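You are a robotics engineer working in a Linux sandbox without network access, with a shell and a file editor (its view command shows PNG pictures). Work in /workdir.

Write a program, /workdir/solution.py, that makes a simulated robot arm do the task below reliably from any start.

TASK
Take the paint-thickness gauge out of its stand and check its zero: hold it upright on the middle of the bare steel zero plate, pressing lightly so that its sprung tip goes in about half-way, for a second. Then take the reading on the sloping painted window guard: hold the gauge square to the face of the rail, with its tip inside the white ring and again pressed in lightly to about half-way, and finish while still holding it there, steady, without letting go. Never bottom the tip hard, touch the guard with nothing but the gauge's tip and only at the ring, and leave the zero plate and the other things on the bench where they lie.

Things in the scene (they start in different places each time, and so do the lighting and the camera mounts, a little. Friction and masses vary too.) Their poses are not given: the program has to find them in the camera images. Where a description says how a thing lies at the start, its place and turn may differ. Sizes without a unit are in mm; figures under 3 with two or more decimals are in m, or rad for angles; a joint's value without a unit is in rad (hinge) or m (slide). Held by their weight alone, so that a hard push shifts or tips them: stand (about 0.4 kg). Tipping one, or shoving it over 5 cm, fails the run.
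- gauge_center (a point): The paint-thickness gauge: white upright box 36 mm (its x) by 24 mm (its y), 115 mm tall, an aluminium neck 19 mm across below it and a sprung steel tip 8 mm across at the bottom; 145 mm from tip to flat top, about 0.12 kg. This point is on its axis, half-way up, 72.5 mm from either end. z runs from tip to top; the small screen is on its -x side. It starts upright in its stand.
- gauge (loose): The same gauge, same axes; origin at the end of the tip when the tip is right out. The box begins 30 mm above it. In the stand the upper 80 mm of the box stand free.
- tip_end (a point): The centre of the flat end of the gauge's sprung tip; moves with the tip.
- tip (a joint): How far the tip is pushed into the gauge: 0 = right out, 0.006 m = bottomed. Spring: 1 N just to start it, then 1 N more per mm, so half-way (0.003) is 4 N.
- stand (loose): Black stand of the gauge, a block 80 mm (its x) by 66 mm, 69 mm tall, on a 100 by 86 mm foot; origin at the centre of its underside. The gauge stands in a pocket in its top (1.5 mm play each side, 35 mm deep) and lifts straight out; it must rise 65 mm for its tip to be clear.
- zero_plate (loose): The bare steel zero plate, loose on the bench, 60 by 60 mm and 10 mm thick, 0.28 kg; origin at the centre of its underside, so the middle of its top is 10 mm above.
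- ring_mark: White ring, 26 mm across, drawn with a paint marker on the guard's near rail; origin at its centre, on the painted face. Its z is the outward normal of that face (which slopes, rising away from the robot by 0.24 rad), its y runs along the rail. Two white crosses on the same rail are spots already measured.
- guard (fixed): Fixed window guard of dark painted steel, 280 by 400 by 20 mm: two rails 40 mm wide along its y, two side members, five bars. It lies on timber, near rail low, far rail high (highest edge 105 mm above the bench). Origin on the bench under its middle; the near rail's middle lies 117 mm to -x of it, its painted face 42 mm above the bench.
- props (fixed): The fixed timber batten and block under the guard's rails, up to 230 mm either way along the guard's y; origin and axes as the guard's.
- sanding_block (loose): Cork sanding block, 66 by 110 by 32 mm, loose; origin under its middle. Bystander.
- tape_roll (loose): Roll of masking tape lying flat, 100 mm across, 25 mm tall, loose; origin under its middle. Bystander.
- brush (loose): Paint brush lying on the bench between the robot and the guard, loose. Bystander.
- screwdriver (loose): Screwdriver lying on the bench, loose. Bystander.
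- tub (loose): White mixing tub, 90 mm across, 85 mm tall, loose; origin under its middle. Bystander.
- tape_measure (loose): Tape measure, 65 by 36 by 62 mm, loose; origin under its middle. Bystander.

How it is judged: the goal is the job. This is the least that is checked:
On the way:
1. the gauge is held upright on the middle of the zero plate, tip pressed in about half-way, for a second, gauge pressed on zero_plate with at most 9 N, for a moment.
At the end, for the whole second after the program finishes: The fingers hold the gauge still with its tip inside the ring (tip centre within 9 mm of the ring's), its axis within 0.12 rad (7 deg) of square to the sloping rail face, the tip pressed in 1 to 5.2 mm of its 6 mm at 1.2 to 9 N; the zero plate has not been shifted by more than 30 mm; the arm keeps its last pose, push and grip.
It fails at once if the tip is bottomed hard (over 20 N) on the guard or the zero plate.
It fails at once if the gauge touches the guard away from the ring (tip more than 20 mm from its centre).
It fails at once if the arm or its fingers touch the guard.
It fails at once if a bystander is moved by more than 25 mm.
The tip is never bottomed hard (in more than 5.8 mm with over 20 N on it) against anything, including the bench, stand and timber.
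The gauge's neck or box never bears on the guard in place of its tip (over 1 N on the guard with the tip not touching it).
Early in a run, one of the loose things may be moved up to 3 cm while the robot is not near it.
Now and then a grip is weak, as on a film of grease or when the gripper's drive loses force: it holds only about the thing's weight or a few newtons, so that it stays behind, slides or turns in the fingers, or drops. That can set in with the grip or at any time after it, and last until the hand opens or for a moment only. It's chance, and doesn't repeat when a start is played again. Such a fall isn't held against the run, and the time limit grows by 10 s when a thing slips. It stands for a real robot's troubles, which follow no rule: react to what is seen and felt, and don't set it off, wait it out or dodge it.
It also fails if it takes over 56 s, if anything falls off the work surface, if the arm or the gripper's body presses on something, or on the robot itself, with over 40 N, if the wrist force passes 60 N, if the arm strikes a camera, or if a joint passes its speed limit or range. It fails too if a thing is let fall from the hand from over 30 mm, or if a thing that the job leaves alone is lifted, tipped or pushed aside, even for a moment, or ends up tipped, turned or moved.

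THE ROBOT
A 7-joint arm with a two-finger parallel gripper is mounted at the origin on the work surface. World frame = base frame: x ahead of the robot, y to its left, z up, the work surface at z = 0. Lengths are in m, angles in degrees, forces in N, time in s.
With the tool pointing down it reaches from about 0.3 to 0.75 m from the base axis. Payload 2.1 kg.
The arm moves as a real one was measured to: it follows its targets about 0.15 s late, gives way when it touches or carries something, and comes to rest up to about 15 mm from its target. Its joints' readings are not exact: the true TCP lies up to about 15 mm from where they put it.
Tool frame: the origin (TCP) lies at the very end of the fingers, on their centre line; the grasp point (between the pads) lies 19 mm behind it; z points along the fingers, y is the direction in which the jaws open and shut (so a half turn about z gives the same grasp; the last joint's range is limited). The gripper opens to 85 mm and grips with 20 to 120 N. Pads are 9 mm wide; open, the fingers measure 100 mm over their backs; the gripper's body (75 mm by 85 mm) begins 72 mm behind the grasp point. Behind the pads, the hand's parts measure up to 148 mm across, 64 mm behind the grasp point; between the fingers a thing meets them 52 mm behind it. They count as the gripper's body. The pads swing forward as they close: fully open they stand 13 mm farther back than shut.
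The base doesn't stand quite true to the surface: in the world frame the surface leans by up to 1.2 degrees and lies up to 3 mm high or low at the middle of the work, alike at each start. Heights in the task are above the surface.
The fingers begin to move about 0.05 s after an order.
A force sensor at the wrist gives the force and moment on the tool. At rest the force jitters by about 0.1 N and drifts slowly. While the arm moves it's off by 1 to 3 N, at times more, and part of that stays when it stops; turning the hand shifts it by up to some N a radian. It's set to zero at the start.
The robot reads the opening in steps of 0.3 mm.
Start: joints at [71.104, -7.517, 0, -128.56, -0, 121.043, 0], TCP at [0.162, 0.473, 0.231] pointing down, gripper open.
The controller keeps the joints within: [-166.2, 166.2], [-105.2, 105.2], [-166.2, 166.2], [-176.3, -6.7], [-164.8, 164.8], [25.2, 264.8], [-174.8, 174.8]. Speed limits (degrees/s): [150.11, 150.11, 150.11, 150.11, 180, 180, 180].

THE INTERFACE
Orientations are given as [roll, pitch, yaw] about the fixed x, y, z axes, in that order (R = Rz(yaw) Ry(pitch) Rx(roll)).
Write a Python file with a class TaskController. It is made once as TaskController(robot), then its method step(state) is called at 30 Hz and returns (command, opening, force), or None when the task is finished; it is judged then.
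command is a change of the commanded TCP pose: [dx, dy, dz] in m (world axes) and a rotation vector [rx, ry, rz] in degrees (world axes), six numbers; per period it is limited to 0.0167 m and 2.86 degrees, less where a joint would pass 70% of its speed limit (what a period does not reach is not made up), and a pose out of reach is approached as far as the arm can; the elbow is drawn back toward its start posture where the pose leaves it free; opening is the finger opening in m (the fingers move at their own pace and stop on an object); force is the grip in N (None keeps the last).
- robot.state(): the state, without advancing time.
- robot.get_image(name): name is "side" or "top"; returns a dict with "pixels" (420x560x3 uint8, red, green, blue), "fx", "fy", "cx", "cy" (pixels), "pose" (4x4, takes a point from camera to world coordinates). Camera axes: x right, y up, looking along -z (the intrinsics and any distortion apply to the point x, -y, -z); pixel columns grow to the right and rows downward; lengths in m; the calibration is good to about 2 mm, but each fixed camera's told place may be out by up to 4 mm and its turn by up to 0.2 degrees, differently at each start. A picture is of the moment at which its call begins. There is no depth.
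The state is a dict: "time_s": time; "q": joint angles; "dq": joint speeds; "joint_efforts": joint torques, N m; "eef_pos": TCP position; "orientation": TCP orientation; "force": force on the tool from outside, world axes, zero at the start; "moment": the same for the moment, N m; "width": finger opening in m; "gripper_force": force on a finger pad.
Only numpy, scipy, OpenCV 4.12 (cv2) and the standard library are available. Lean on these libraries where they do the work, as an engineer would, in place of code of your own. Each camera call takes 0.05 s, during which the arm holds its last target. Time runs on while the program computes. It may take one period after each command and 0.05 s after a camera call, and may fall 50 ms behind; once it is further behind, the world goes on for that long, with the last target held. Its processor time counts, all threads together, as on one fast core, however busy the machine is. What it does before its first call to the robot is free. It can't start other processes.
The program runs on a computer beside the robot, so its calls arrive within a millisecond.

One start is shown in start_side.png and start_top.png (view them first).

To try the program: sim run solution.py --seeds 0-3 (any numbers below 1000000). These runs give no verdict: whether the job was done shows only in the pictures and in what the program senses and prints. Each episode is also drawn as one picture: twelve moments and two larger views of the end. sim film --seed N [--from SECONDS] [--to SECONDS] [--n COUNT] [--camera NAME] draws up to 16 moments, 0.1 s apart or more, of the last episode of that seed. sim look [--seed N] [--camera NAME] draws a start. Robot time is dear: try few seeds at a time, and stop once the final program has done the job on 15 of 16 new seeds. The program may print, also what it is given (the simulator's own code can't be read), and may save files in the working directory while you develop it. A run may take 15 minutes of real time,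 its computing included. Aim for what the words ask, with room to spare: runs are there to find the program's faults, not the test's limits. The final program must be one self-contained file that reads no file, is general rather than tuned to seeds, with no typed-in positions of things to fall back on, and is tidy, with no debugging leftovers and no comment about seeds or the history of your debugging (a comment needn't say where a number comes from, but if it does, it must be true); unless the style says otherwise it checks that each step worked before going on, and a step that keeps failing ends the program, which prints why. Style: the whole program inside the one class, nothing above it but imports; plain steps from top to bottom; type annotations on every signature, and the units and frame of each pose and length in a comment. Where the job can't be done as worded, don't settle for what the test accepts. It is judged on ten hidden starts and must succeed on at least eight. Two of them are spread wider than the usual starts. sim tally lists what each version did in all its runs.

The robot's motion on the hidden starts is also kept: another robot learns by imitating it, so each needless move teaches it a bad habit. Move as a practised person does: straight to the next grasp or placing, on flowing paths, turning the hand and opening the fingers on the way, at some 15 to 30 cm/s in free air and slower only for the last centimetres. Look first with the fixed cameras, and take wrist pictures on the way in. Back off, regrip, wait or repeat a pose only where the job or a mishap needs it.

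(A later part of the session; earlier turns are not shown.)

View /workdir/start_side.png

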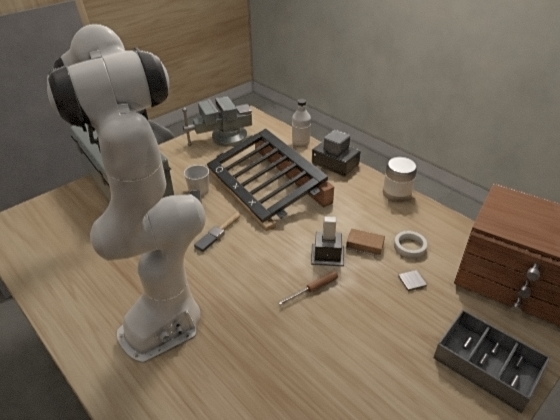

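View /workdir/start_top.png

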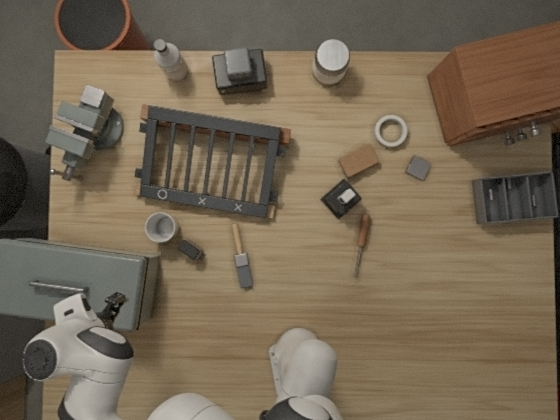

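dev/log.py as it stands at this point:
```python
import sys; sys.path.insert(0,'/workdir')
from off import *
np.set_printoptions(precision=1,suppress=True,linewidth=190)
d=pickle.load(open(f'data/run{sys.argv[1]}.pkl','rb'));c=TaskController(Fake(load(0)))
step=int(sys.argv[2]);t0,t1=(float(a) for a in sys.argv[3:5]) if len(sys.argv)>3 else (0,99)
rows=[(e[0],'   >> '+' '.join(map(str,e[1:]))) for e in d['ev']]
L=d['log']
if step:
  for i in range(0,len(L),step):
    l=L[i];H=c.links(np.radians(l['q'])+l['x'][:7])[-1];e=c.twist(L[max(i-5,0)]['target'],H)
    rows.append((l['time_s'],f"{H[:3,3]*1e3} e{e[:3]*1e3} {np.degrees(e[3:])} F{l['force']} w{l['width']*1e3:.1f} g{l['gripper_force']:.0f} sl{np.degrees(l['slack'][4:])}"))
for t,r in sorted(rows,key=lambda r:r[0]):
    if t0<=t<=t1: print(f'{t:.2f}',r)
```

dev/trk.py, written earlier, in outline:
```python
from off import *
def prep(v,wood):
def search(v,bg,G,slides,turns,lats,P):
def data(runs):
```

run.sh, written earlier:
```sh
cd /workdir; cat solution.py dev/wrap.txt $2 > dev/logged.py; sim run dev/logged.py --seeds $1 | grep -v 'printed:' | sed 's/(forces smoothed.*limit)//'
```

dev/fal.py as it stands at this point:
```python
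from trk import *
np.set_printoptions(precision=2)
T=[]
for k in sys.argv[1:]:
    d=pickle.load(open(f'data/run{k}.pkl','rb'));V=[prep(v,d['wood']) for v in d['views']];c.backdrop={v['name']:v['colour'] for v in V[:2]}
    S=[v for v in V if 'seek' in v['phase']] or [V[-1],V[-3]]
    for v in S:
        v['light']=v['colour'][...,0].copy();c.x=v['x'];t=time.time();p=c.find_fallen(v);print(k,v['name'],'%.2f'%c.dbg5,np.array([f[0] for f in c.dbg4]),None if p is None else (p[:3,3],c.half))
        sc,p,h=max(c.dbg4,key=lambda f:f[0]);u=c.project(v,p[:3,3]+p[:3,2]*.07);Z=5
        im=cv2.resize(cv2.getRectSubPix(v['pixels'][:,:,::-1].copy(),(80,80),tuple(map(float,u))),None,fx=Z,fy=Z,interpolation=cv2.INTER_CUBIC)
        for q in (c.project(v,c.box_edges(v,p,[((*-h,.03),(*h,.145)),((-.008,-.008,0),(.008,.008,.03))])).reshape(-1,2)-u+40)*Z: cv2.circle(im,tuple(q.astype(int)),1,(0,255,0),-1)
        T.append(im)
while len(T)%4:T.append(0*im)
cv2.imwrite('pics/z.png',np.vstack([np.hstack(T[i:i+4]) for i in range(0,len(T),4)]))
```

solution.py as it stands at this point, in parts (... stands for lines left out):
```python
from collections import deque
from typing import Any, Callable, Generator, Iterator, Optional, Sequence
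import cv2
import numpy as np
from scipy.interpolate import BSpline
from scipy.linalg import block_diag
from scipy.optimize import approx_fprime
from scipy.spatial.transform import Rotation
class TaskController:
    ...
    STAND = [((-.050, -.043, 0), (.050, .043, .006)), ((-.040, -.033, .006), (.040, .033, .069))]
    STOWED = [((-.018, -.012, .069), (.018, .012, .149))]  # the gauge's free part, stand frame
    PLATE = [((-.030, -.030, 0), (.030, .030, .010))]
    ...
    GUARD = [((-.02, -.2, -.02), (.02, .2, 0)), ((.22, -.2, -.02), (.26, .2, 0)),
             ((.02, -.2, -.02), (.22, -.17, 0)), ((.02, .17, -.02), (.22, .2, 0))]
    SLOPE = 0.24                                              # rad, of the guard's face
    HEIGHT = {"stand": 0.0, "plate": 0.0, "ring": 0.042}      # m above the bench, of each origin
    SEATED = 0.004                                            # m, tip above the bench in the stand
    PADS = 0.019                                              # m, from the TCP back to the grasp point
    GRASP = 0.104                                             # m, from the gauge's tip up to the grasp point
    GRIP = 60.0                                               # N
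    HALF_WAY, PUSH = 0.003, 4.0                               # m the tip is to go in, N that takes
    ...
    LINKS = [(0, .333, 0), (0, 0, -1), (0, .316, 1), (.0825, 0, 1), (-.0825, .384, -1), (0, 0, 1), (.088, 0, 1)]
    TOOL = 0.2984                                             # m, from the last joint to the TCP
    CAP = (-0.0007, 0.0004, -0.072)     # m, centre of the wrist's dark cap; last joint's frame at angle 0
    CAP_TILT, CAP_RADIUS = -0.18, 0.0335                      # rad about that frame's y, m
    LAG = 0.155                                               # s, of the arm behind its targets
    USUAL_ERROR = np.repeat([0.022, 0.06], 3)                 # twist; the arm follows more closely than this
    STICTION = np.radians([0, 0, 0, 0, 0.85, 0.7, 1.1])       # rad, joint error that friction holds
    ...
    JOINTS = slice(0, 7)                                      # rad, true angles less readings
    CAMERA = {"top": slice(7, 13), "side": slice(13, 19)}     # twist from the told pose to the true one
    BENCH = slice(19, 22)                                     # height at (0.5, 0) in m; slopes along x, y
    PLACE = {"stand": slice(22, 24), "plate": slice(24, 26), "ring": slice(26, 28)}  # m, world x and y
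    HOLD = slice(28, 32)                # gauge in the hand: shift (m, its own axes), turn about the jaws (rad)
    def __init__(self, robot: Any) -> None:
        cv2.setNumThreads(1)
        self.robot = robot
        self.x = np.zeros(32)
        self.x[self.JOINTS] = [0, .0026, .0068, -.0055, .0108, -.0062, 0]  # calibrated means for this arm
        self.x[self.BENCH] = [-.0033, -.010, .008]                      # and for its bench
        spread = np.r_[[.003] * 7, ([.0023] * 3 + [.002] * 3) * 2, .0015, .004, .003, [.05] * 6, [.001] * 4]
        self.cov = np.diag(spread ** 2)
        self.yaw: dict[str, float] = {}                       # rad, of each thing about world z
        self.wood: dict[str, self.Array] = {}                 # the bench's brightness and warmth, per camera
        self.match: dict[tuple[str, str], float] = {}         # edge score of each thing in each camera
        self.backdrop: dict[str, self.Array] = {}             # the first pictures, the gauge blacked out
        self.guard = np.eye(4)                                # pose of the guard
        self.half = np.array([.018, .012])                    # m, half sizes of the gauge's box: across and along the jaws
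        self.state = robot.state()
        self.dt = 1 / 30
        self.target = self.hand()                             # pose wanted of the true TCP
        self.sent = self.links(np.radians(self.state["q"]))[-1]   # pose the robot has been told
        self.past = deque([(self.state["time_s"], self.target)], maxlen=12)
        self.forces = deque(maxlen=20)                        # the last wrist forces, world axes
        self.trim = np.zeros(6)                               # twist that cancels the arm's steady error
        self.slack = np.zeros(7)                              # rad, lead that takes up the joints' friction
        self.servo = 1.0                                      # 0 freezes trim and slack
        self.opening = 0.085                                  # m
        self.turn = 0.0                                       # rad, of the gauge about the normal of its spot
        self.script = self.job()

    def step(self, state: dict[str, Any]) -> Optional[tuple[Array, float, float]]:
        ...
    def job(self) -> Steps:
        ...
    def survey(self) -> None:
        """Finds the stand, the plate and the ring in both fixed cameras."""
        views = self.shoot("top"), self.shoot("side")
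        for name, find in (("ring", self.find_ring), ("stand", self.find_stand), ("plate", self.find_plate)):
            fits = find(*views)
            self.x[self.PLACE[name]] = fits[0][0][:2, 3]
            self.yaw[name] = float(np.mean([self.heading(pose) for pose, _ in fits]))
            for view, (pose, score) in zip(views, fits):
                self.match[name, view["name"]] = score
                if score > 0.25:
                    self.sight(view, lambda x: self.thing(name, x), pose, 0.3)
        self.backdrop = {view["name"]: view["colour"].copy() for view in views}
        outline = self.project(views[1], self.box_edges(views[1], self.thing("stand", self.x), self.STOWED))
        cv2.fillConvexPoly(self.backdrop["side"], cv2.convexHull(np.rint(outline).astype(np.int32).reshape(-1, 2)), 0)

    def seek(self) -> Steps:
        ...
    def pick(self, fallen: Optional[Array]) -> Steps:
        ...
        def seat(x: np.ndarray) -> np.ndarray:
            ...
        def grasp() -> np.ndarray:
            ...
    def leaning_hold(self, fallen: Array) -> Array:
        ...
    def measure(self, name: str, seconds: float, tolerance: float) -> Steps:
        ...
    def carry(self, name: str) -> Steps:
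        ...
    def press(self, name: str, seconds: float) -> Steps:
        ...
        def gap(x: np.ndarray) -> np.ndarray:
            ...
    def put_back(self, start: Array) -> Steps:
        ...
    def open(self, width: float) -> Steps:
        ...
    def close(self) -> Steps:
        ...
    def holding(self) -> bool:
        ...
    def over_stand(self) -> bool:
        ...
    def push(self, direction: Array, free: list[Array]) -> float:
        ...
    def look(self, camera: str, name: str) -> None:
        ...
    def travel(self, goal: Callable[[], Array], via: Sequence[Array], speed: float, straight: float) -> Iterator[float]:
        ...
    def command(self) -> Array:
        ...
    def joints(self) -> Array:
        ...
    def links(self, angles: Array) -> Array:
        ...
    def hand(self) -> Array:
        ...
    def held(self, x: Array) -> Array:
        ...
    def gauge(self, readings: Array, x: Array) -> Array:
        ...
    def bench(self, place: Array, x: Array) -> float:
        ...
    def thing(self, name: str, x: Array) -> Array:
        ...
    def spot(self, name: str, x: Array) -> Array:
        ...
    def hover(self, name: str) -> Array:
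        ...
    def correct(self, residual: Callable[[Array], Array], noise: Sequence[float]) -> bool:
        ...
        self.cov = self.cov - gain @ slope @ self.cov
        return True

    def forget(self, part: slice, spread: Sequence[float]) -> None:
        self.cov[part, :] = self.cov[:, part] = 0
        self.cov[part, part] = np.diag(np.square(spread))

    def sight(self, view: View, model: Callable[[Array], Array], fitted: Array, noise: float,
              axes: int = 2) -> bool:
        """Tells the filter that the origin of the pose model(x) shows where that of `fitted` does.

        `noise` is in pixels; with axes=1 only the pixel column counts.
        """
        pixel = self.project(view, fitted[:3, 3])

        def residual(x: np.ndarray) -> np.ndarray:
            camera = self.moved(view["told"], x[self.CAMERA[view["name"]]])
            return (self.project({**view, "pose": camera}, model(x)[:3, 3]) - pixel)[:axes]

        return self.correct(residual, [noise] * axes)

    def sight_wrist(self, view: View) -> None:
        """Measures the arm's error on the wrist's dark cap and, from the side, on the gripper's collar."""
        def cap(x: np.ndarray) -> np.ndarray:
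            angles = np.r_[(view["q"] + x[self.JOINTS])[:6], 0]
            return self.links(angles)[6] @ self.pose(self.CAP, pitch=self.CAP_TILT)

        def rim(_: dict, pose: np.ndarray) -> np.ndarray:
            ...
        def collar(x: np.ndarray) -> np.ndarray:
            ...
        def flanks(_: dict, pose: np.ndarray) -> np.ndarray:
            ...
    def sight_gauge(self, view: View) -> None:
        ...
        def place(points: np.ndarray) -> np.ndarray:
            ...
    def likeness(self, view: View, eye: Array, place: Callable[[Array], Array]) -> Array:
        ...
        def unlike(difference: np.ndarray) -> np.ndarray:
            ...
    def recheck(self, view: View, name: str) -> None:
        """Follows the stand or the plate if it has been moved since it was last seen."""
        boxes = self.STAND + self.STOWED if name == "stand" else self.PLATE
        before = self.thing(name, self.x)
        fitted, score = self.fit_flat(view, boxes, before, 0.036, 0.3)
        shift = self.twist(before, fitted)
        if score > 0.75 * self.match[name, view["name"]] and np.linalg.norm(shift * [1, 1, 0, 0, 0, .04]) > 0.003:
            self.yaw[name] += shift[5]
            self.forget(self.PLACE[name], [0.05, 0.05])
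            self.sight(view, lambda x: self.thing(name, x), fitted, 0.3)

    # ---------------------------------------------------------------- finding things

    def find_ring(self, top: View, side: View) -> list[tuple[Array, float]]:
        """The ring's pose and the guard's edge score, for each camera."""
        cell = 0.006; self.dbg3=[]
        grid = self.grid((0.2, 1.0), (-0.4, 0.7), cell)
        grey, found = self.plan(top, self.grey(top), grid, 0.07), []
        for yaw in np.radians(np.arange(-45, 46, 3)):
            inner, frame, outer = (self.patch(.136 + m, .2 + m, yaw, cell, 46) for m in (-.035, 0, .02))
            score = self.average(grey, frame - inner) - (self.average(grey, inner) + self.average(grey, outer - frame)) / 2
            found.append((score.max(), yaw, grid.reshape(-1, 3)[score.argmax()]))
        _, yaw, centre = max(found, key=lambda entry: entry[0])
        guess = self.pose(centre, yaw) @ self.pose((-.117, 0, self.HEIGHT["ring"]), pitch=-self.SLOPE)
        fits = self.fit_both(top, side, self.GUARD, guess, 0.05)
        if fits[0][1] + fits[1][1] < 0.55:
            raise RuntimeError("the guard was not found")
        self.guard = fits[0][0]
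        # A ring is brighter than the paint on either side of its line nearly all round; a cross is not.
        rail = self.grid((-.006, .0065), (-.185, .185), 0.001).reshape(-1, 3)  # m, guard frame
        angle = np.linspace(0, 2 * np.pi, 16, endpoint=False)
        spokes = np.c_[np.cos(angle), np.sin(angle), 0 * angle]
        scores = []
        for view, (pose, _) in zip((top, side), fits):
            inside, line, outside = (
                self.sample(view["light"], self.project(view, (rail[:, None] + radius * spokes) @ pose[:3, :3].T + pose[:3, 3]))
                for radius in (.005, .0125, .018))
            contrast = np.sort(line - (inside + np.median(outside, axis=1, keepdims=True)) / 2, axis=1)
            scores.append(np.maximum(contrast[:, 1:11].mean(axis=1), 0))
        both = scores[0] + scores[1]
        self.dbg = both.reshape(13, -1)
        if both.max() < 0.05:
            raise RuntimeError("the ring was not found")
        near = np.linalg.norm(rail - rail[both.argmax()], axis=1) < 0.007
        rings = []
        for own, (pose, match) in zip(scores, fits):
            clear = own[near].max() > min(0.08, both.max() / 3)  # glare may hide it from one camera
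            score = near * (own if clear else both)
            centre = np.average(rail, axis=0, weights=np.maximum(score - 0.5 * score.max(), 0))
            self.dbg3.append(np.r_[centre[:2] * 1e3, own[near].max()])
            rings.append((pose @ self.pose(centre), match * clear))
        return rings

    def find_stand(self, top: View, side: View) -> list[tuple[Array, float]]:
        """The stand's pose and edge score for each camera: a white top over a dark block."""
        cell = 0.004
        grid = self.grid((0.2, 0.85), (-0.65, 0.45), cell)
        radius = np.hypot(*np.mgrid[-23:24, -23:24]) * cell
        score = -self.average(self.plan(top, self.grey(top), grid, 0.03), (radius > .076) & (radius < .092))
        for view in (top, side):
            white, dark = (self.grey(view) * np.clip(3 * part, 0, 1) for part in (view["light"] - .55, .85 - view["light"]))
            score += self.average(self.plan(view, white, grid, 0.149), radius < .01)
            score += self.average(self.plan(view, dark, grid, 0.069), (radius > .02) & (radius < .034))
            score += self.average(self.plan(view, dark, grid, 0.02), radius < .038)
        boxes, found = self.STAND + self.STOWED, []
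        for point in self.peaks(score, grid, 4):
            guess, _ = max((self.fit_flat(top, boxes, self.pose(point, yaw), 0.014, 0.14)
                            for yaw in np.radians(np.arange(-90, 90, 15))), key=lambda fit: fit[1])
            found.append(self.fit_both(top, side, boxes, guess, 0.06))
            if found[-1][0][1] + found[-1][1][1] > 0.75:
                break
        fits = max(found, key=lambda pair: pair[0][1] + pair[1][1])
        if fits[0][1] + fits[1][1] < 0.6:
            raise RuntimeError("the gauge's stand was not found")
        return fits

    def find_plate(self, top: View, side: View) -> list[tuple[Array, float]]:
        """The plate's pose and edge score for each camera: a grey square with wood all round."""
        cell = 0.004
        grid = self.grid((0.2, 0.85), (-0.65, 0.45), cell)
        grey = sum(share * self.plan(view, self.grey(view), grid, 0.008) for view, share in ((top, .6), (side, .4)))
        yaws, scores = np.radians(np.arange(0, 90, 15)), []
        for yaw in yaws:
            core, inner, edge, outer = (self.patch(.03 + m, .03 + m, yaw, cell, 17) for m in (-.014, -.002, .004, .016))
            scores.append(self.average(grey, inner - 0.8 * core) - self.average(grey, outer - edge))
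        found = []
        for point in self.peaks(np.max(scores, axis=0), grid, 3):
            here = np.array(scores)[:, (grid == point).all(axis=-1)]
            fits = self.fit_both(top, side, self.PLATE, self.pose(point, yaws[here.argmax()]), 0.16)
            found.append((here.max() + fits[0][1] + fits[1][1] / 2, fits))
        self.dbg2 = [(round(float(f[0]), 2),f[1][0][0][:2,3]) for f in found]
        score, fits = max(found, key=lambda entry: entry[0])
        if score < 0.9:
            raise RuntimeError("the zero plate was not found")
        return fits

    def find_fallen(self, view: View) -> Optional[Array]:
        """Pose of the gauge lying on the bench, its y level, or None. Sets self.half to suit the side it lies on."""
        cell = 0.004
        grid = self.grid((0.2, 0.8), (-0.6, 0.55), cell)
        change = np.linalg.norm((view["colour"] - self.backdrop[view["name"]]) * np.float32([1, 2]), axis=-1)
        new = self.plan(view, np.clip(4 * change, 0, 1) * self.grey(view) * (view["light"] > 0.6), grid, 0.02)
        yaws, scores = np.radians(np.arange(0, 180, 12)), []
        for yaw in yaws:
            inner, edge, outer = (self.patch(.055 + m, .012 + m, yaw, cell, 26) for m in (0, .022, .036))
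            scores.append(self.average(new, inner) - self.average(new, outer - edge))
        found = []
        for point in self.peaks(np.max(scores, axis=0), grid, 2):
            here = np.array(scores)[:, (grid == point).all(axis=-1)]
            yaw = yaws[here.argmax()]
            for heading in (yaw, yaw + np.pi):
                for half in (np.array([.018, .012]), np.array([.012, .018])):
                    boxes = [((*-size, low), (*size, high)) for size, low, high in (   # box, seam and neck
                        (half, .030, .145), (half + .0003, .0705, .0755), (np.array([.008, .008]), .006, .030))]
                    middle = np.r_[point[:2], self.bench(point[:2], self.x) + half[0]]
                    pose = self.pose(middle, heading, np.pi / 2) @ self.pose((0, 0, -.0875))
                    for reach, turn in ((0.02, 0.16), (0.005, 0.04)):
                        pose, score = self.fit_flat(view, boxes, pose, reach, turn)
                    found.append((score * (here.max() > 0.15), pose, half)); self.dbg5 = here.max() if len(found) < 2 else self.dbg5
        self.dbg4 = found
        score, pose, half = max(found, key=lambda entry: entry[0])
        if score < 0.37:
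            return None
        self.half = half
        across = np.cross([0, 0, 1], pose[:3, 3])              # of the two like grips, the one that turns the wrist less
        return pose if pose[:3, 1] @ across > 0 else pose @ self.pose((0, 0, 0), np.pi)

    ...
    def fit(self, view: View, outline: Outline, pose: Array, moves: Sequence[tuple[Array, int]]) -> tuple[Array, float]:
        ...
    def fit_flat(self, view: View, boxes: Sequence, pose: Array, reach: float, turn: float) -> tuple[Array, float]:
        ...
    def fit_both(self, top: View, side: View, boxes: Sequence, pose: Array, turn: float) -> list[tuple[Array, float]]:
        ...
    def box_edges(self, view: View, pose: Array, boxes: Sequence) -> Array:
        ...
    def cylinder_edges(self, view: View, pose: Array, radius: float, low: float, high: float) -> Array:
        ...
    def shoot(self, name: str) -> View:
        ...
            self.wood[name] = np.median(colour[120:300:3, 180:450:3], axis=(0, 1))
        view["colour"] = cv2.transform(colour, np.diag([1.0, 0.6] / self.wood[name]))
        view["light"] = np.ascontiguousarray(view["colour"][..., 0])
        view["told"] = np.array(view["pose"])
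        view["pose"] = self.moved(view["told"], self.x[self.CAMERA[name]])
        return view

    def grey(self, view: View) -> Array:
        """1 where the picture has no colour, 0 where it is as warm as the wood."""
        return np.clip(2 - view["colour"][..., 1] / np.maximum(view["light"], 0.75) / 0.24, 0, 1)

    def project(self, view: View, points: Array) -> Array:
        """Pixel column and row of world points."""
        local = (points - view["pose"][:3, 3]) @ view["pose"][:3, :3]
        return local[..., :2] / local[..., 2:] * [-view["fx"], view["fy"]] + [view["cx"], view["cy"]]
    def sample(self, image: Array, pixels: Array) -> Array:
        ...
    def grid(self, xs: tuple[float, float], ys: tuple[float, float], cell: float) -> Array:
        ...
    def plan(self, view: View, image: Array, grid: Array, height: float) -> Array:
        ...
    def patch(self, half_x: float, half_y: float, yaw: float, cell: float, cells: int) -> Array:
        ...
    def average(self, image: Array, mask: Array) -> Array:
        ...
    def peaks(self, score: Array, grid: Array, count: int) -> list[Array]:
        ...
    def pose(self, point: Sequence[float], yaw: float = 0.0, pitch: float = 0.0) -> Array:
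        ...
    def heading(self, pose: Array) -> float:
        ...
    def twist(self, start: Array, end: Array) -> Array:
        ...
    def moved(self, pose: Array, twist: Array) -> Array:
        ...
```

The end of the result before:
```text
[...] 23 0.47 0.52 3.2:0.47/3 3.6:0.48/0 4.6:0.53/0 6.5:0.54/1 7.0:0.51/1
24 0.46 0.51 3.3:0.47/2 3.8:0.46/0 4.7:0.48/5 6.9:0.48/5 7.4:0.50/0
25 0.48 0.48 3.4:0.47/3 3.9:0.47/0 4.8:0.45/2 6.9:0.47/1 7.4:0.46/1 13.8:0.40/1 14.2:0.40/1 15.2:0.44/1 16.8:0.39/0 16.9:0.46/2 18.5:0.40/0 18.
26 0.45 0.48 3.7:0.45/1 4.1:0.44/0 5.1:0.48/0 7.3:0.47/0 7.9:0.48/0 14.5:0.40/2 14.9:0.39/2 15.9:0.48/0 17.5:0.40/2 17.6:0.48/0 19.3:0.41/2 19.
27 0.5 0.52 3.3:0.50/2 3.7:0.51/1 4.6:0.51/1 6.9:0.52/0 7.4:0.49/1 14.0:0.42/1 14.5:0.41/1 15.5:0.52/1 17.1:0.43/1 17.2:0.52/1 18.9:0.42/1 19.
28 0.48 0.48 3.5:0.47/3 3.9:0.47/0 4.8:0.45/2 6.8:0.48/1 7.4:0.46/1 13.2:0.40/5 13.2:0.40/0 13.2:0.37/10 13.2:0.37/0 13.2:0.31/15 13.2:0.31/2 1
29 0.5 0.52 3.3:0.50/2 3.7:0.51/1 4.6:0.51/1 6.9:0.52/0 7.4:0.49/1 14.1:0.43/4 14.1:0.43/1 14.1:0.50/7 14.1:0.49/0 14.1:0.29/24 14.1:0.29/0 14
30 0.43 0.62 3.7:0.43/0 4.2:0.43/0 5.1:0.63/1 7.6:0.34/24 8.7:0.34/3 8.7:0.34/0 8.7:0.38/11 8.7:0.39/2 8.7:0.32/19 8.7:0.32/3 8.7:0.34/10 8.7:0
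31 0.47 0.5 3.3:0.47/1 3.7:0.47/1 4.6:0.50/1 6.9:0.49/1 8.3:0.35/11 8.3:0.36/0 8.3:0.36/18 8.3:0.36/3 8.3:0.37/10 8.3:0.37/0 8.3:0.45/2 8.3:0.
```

```bash
cd /workdir; python3 - <<'E'
s=open('solution.py').read()
def rep(a,b):
    global s
    assert a in s,a
    s=s.replace(a,b)
rep("(here.max() > 0.15), pose, half)); self.dbg5 = here.max() if len(found) < 2 else self.dbg5","(here.max() > 0.7), pose, half))")
rep('''        return self.correct(residual, [noise] * axes)
''','''        self.correct(residual, [noise] * axes)
        view["pose"] = self.moved(view["told"], self.x[self.CAMERA[view["name"]]])
''')
rep('''noise: float,
              axes: int = 2) -> bool:''','''noise: float, axes: int = 2) -> None:''')
open('solution.py','w').write(s)
E
sed -i "s/'%.2f'%c.dbg5,//" dev/fal.py; python3 dev/fal.py 28 | cut -c1-120; python3 dev/log.py 24 0 | grep flat
cat > dev/inj.txt <<'E'

Logged=TaskController
class TaskController(Logged):
    t0=None;n=0;cfg=eval(open('dev/inj.cfg').read())
    def step(s,st):
        PH,DELAY,TICKS,W,SPOOF,G=s.cfg
        if s.t0 is None and PH in s.phase: s.t0=st['time_s']+DELAY
        on=s.t0 is not None and st['time_s']>s.t0
        if on and s.n<SPOOF and s.opening==0: st=dict(st,gripper_force=G)
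        if on and s.opening>0: s.n=999
        r=Logged.step(s,st)
        if on:
            s.n+=1
            if r and s.n<=TICKS: r=(r[0],W,r[2])
        return r
E
echo "('carry:plate',.0,28,.0255,40,59.)" > dev/inj.cfg; bash dev/run.sh 23 dev/inj.txt | grep -v drawn
echo "('press:plate',.5,0,0,200,6.)" > dev/inj.cfg; bash dev/run.sh 24 dev/inj.txt | grep -v drawn
echo "('carry:ring',1.2,12,.027,0,0)" > dev/inj.cfg; bash dev/run.sh 17-18 dev/inj.txt | grep -v drawn
```

```text
28 side [0.4  0.37 0.31 0.28 0.26 0.3  0.36 0.42] (array([0.34, 0.19, 0.01]), array([0.01, 0.02]))
3.33    >> fit side fit_flat.<lambda> 0.47 [-0.5  2. ] 0.2
3.77    >> fit side fit_flat.<lambda> 0.46 [ 0.1 -0.1] 0.1
4.73    >> fit side fit_flat.<lambda> 0.48 [-5.3 -0.2] 0.9
6.87    >> fit side fit_flat.<lambda> 0.48 [ 5.  -0.4] 0.8
7.40    >> fit side fit_flat.<lambda> 0.5 [0.2 0.3] 0.2
seed 23: ran (22.98 s, 0.52 s of it while the program computed)
  peaks : {'wrist_N': 5.14, 'joint_speed': 0.32}
      MOVED plate 4.8 [ 4.7 12. ]
      SLIP SEEN 6.1 [-0.2  0.   5.3  9.3] 0.76
      MOVED plate 9.3 [26.7 35.1]
      MOVED plate 11.3 [-28.6 -19.1]
      MOVED plate 11.8 [ 11.9 -26.5]
    run 32 t 21.5 tip-ring mm [ 2.5  0.1 -2.9] tilt 0.4 hold [ 0.3 -0.  -1.2 -0.6] [-0.6, 0.5] [array([ 2.7,  0.8, -0.1]), array([ 0.4, -0.3,  0.7])] rej 0 pick0.5 close4.8 carry5.3 open6.5 seek6.8 pick7.5 close9.3 carry9.7 press12.4 carry14.8 press18.2
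1 run
seed 24: ran (19.7 s, 0.35 s of it while the program computed)
  peaks : {'wrist_N': 3.99, 'joint_speed': 0.29}
      WEAK 9.1 measure:plate/press:plate 6.0
      SLIP SEEN 11.3 [ 0.6 -0.   5.7 -0.7] 0.9
    run 33 t 18.2 tip-ring mm [ 0.9  1.3 -3.1] tilt 0.1 hold [ 0.1  0.   7.3 -8.9] [0.1, 0.1] [array([ 0.3, -1.6, -1.3])] rej 0 pick0.5 close5.2 carry5.7 press8.5 open10.8 close11.0 carry11.3 press14.7
1 run
seed 17: ran (25.64 s, 0.41 s of it while the program computed)
  peaks : {'wrist_N': 7.27, 'joint_speed': 0.32}
      WEAK 11.6 measure:ring/carry:ring 5.056655779480934
    run 35 t 24.2 tip-ring mm [ 1.1  1.4 -2.2] tilt 1.4 hold [  -12.6     0.      1.6 -1431.2] [0.3, 4.1] [array([ 2.7,  0.1, -0.3]), array([-0.7,  0.2, -2.1])] rej 0 pick0.5 close4.8 carry5.3 press7.9 carry10.2 open12.1 seek12.5 pick13.1 close15.5 carry15.9 press20.9
seed 18: ran (16.31 s, 0.44 s of it while the program computed)
  peaks : {'wrist_N': 6.17, 'joint_speed': 0.27}
      WEAK 6.6 measure:plate/carry:plate 28.470435440540314
      WEAK 11.8 measure:ring/carry:ring 4.892822429537773
    Stopped: the gauge has dropped where the hand cannot take it safely
    run 34 t 14.9 tip-ring mm [ -44.6 -389.1   90.4] tilt 10.3 hold [-0.   0.   0.8 -0. ] [-0.5] [array([0.3, 2.3, 0.5])] rej 0 pick0.5 close4.7 carry5.1 press7.9 carry10.4 open12.3 seek12.7
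2 run
```

```bash
cd /workdir; python3 - <<'E'
s=open('solution.py').read()
def rep(a,b):
    global s
    assert a in s,a
    s=s.replace(a,b)
def between(a,b,new):
    global s
    i=s.index(a);j=s.index(b,i);s=s[:i]+new+s[j:]
rep('(view["light"] > 0.6)','(view["light"] > 0.8)')
between("        fitted, score = self.fit_flat(view, boxes, before","            self.forget(self.PLACE",'''        fitted, score = self.fit_flat(view, boxes, before, 0.036, 0.3)
        # It has only moved if wood now shows within its old outline; a thing in front of it is no such sign.
        square = self.grid((-1, 1.1), (-1, 1.1), 0.25)
        rim = square[np.abs(square).max(axis=-1) > 0.9] * (np.array(boxes[0][1]) - 0.003) + [0, 0, boxes[0][1][2]]
        pixels = self.project(view, np.array([rim @ pose[:3, :3].T + pose[:3, 3] for pose in (before, fitted)]))
        old, new = self.grey(self.sample(view["colour"], pixels)).mean(axis=1)
        self.dbg6 = (old, new, score, self.twist(before, fitted)[:2] * 1e3)
        if score > 0.33 and new > old + 0.06:
            self.yaw[name] += self.twist(before, fitted)[5]
''')
rep('''    def grey(self, view: View) -> Array:
        """1 where the picture has no colour, 0 where it is as warm as the wood."""
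        return np.clip(2 - view["colour"][..., 1] / np.maximum(view["light"], 0.75) / 0.24, 0, 1)''','''    def grey(self, colour: Array) -> Array:
        """1 for a neutral colour, 0 for one as warm as the wood."""
        return np.clip(2 - colour[..., 1] / np.maximum(colour[..., 0], 0.75) / 0.24, 0, 1)''')
s=s.replace("self.grey(top)",'self.grey(top["colour"])').replace("self.grey(view)",'self.grey(view["colour"])')
rep("""                self.match[name, view["name"]] = score
""","")
rep("        self.match: dict[tuple[str, str], float] = {}         # edge score of each thing in each camera\n","")
open('solution.py','w').write(s)
E
sed -i 's/match=s.match,//' dev/wrap.txt; python3 dev/fal.py 25 26 27 28 29 30 31 34 35| cut -c1-120; python3 dev/log.py 34 1 6.4 7.1 | cut -c1-100
cat > dev/rc.py <<'E'
from trk import *
np.set_printoptions(precision=2);rng=np.random.default_rng(0);T=[]
for k in list(range(7,23))+[32,33]:
    d=pickle.load(open(f'data/run{k}.pkl','rb'));V=[prep(v,d['wood']) for v in d['views']]
    for v in V: v['light']=v['colour'][...,0].copy()
    c=TaskController(Fake(load(0)));it=iter(V);c.shoot=lambda n:next(it);c.survey();x0,P0,y0=c.x.copy(),c.cov.copy(),dict(c.yaw);out=''
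    for v in V[2:]:
        if v['name']!='side' or 'ring' in v['phase'] or v['phase']=='end' or 'seek' in v['phase']:continue
        for n in ('stand','plate'):
            if n=='stand' and v['t']>4.2: continue
            if n=='plate' and v['t']<4.2: continue
            c.x,c.cov,c.yaw=x0.copy(),P0.copy(),dict(y0);v['pose']=c.moved(v['told'],x0[13:19]);c.recheck(v,n);fp=np.linalg.norm(c.x-x0)>0;a=c.dbg6
            errs=[]
            for r in(.006,.012,.03):
                th=rng.uniform(0,6.28);c.x,c.cov,c.yaw=x0.copy(),P0.copy(),dict(y0);v['pose']=c.moved(v['told'],x0[13:19]);c.x[c.PLACE[n]]+=r*np.array([np.cos(th),np.sin(th)]);c.yaw[n]+=rng.uniform(-.15,.15);c.recheck(v,n);errs.append(np.linalg.norm((c.x-x0)[c.PLACE[n]])*1e3)
            out+=f" {n[0]}{'!FP' if fp else ''}{a[1]-a[0]:+.2f}:"+'/'.join('%.0f'%e for e in errs)
            if k==32:
                im=v['pixels'][:,:,::-1].copy();u=c.project(v,c.thing('plate',x0)[:3,3]);T.append(cv2.resize(cv2.getRectSubPix(im,(70,70),tuple(map(float,u))),None,fx=4,fy=4))
    print(k,out)
cv2.imwrite('pics/z.png',np.hstack(T[:7]))
E
python3 dev/rc.py
```

View /workdir/pics/z.png

```text
25 side [0.44 0.38 0.36 0.27 0.25 0.27 0.25 0.26] (array([ 0.51, -0.09,  0.01]), array([0.02, 0.01]))
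25 top [0.44 0.39 0.36 0.31 0.26 0.26 0.28 0.26] (array([ 0.51, -0.09,  0.01]), array([0.02, 0.01]))
26 side [0.36 0.47 0.3  0.37 0.   0.   0.   0.  ] (array([ 0.2 , -0.05,  0.01]), array([0.01, 0.02]))
26 top [0.42 0.56 0.31 0.45 0.   0.   0.   0.  ] (array([ 0.2 , -0.05,  0.01]), array([0.01, 0.02]))
27 side [0.39 0.36 0.32 0.29 0.   0.   0.   0.  ] (array([ 0.42, -0.29,  0.01]), array([0.02, 0.01]))
27 top [0.27 0.23 0.31 0.23 0.   0.   0.   0.  ] None
28 side [0.4  0.37 0.31 0.28 0.26 0.3  0.36 0.42] (array([0.34, 0.19, 0.01]), array([0.01, 0.02]))
29 side [0.43 0.49 0.29 0.38 0.   0.   0.   0.  ] (array([ 0.42, -0.27,  0.01]), array([0.01, 0.02]))
30 side [0.34 0.39 0.32 0.34 0.33 0.23 0.23 0.26] (array([ 0.46, -0.14,  0.01]), array([0.01, 0.02]))
31 side [0.36 0.36 0.37 0.46 0.23 0.21 0.23 0.23] (array([ 0.45, -0.46,  0.01]), array([0.01, 0.02]))
34 side [0.44 0.57 0.35 0.51 0.   0.   0.   0.  ] (array([ 0.41, -0.25,  0.01]), array([0.01, 0.02]))
35 side [0.39 0.44 0.3  0.36 0.26 0.31 0.35 0.41] (array([ 0.47, -0.05,  0.01]), array([0.01, 0.02]))
6.42 [ 482.9 -330.   195.4] e[-5.5 -0.6 -1.6] [-0.5 -0.5 -0.5] F[-2.1 -1.5 -0.2] w22.6 g59 sl[ 0.8 -
6.45 [ 478.9 -337.4  195.6] e[-6.3 -0.3 -1.4] [-0.5 -0.4 -0.5] F[-1.5  0.   0.2] w22.6 g59 sl[ 0.8 -
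6.48 [ 475.4 -344.3  195.6] e[-6.6  0.4 -1.3] [-0.6 -0.4 -0.5] F[ 0.3 -0.7  0.4] w22.6 g60 sl[ 0.8 -
6.52 [ 472.3 -351.1  195.4] e[-6.6  1.3 -1.2] [-0.6 -0.4 -0.5] F[-0.4 -0.3 -1.1] w22.6 g60 sl[ 0.8 -
6.55 [ 469.4 -357.7  195. ] e[-6.3  2.3 -1.2] [-0.7 -0.4 -0.4] F[-0.  -0.9 -0.9] w23.3 g35 sl[ 0.8 -
6.58 [ 466.6 -364.4  194.5] e[-6.   3.3 -1.3] [-0.7 -0.4 -0.4] F[ 0.3 -0.1 -2.4] w23.3 g30 sl[ 0.8 -
6.62 [ 463.8 -371.2  193.9] e[-5.6  4.1 -1.4] [-0.8 -0.3 -0.4] F[ 1.6 -1.  -1.2] w23.3 g28 sl[ 0.8 -
6.65 [ 461.  -378.1  193.2] e[-5.3  4.7 -1.6] [-0.8 -0.3 -0.3] F[ 1.1 -0.9 -0.7] w23.3 g28 sl[ 0.8 -
6.68 [ 458.  -385.3  192.3] e[-5.1  5.1 -1.7] [-0.8 -0.3 -0.3] F[0.7 0.6 1.2] w23.3 g28 sl[ 0.8 -0.4
6.72 [ 455.  -392.6  191.3] e[-5.1  5.2 -1.8] [-0.8 -0.3 -0.3] F[1.9 0.6 0. ] w23.3 g28 sl[ 0.8  0.1
6.75 [ 451.9 -400.   190.3] e[-5.1  5.2 -1.9] [-0.9 -0.2 -0.3] F[ 1.   1.2 -1.6] w23.3 g28 sl[ 0.8  
6.78 [ 448.8 -407.5  189.1] e[-5.1  5.1 -1.9] [-0.9 -0.2 -0.3] F[ 0.6  1.7 -1.2] w23.3 g28 sl[ 0.8  
6.82 [ 445.8 -414.9  187.9] e[-5.2  4.8 -1.7] [-0.9 -0.2 -0.3] F[ 1.   2.5 -2.6] w23.3 g28 sl[ 0.8  
6.85 [ 442.9 -422.3  186.7] e[-5.1  4.5 -1.3] [-0.9 -0.3 -0.4] F[-0.2  0.5 -2.3] w23.3 g28 sl[ 0.8  
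6.88    >> fit side sight_wrist.rim 0.66 [-0.1 -0.9] 0.0
6.88    >> fit side sight_wrist.flanks 0.46 [-1.  0.] 0.0
6.88    >> fit side fit_flat.<lambda> 0.52 [ 0.8 -0.1] 0.6
6.88    >> gauge [ 0.1  0.   0.3 -0. ] 0.83
6.88 [ 439.8 -429.3  184.8] e[-5.4  4.4 -1.3] [-0.8 -0.3 -0.4] F[ 1.2 -0.4 -4. ] w23.3 g28 sl[ 0.8  
6.97 [ 433.4 -445.7  180.5] e[-9.  -5.4 -3.3] [-0.8 -0.2 -0.4] F[-0.5 -2.6 -1.6] w23.3 g28 sl[ 0.8  
7.00 [ 431.1 -450.9  178.2] e[-8.7 -4.3 -3.1] [-0.8 -0.2 -0.4] F[-1.5 -2.1 -1.7] w23.3 g28 sl[ 0.8  
7.03 [ 429.2 -455.1  175.7] e[-8.2 -2.6 -2.5] [-0.7 -0.1 -0.4] F[-1.4 -1.9 -2.1] w23.3 g28 sl[ 0.8  
7.07 [ 427.6 -458.2  172.6] e[-7.6 -0.5 -1.9] [-0.5 -0.  -0.4] F[-0.9 -1.1 -0.6] w23.3 g28 sl[ 0.8  
7.10 [ 426.3 -460.6  168.6] e[-7.1  1.5 -1.5] [-0.4  0.1 -0.3] F[-0.  -0.7 -1. ] w23.3 g28 sl[ 0.8  
7  s+0.02:1/12/1 s+0.03:1/1/1 p+0.00:1/1/2 p+0.00:1/1/2 p+0.00:1/1/1 p+0.00:1/1/1 p+0.01:1/1/2 p+0.00:1/1/1
8  s+0.00:6/12/30 s-0.00:6/12/30 p-0.00:6/1/1 p+0.00:1/1/1 p+0.00:6/1/1 p+0.00:1/1/1 p+0.01:6/1/1 p-0.00:6/1/30
9  s-0.03:6/12/2 s-0.01:6/12/30 p-0.00:1/1/0 p+0.00:1/1/1 p+0.00:1/1/0 p+0.00:1/1/1 p+0.00:1/1/0 p+0.00:1/1/1 p+0.00:1/1/1 p+0.00:1/1/0
10  s-0.02:6/12/30 s-0.02:6/1/30 p+0.00:0/0/0 p+0.01:0/0/0 p+0.00:0/0/1 p+0.01:0/0/0 p+0.01:0/0/0 p+0.01:0/0/0
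11  s+0.02:0/12/0 s+0.01:6/12/30 p-0.00:6/12/1 p+0.00:6/12/30 p+0.00:6/12/30 p-0.00:6/12/30 p-0.01:6/12/1 p-0.02:1/12/1
12  s-0.01:6/1/1 s-0.01:1/1/1 p+0.01:1/1/30 p+0.01:1/1/30 p+0.01:1/1/1 p+0.01:1/1/1 p+0.00:1/1/1 p-0.01:1/1/2
13  s-0.01:6/12/2 s-0.01:6/12/30 p-0.00:1/1/0 p+0.00:1/1/1 p+0.00:0/1/1 p+0.01:1/1/1 p+0.01:1/1/1 p-0.00:1/0/0
14  s-0.01:6/12/1 s-0.01:6/0/0 p-0.00:0/0/1 p-0.00:0/0/0 p-0.00:0/0/0 p-0.00:0/0/0 p-0.00:0/0/0 p+0.00:0/0/0
15  s-0.02:1/1/30 s-0.01:6/12/1 p+0.05:2/2/1 p+0.03:6/1/30 p+0.02:6/12/30 p+0.02:6/1/1 p+0.02:1/1/0
16  s-0.00:6/0/30 s+0.00:0/0/1 p-0.01:0/0/1 p-0.01:0/0/0 p-0.01:0/0/0 p-0.00:0/0/0 p-0.00:0/0/0
17  s-0.02:6/1/1 s-0.02:1/1/1 p+0.02:0/1/1 p+0.02:0/1/1 p+0.02:0/1/1 p+0.01:0/1/5 p+0.01:0/1/0
18  s-0.03:6/1/1 s-0.03:6/12/1 p-0.00:1/1/1 p-0.01:1/1/1 p-0.01:1/1/0 p-0.00:1/1/1 p+0.00:0/0/1
19  s-0.02:6/1/1 s-0.03:6/12/1 p!FP+0.10:5/12/5 p-0.02:6/1/1 p-0.01:6/12/1
20  s-0.09:6/2/30 s-0.09:6/2/2 p-0.06:1/1/1 p-0.05:1/1/30 p-0.06:1/1/1 p-0.06:1/1/1 p-0.05:1/1/1
21  s+0.01:0/0/1 s+0.01:6/12/1 p+0.01:1/1/1 p+0.01:1/1/2 p+0.01:2/2/2 p+0.01:2/2/2 p+0.03:2/2/2
22  s+0.01:6/12/30 s+0.02:6/12/30 p+0.00:6/1/2 p+0.00:1/1/1 p+0.00:2/2/2 p+0.00:6/1/1 p+0.00:1/1/1
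32  s-0.01:6/12/2 s-0.01:1/1/1 p-0.07:16/12/30 p-0.01:6/12/30 p-0.01:6/12/30 p-0.09:6/14/30 p+0.17:6/12/30 p-0.11:6/5/5 p-0.10:6/12/30 p-0.09:6/12/4
33  s+0.01:6/12/1 s+0.00:6/0/30 p+0.00:0/0/0 p-0.01:0/0/1 p+0.01:0/0/1 p-0.00:0/0/1 p-0.01:1/1/1
```

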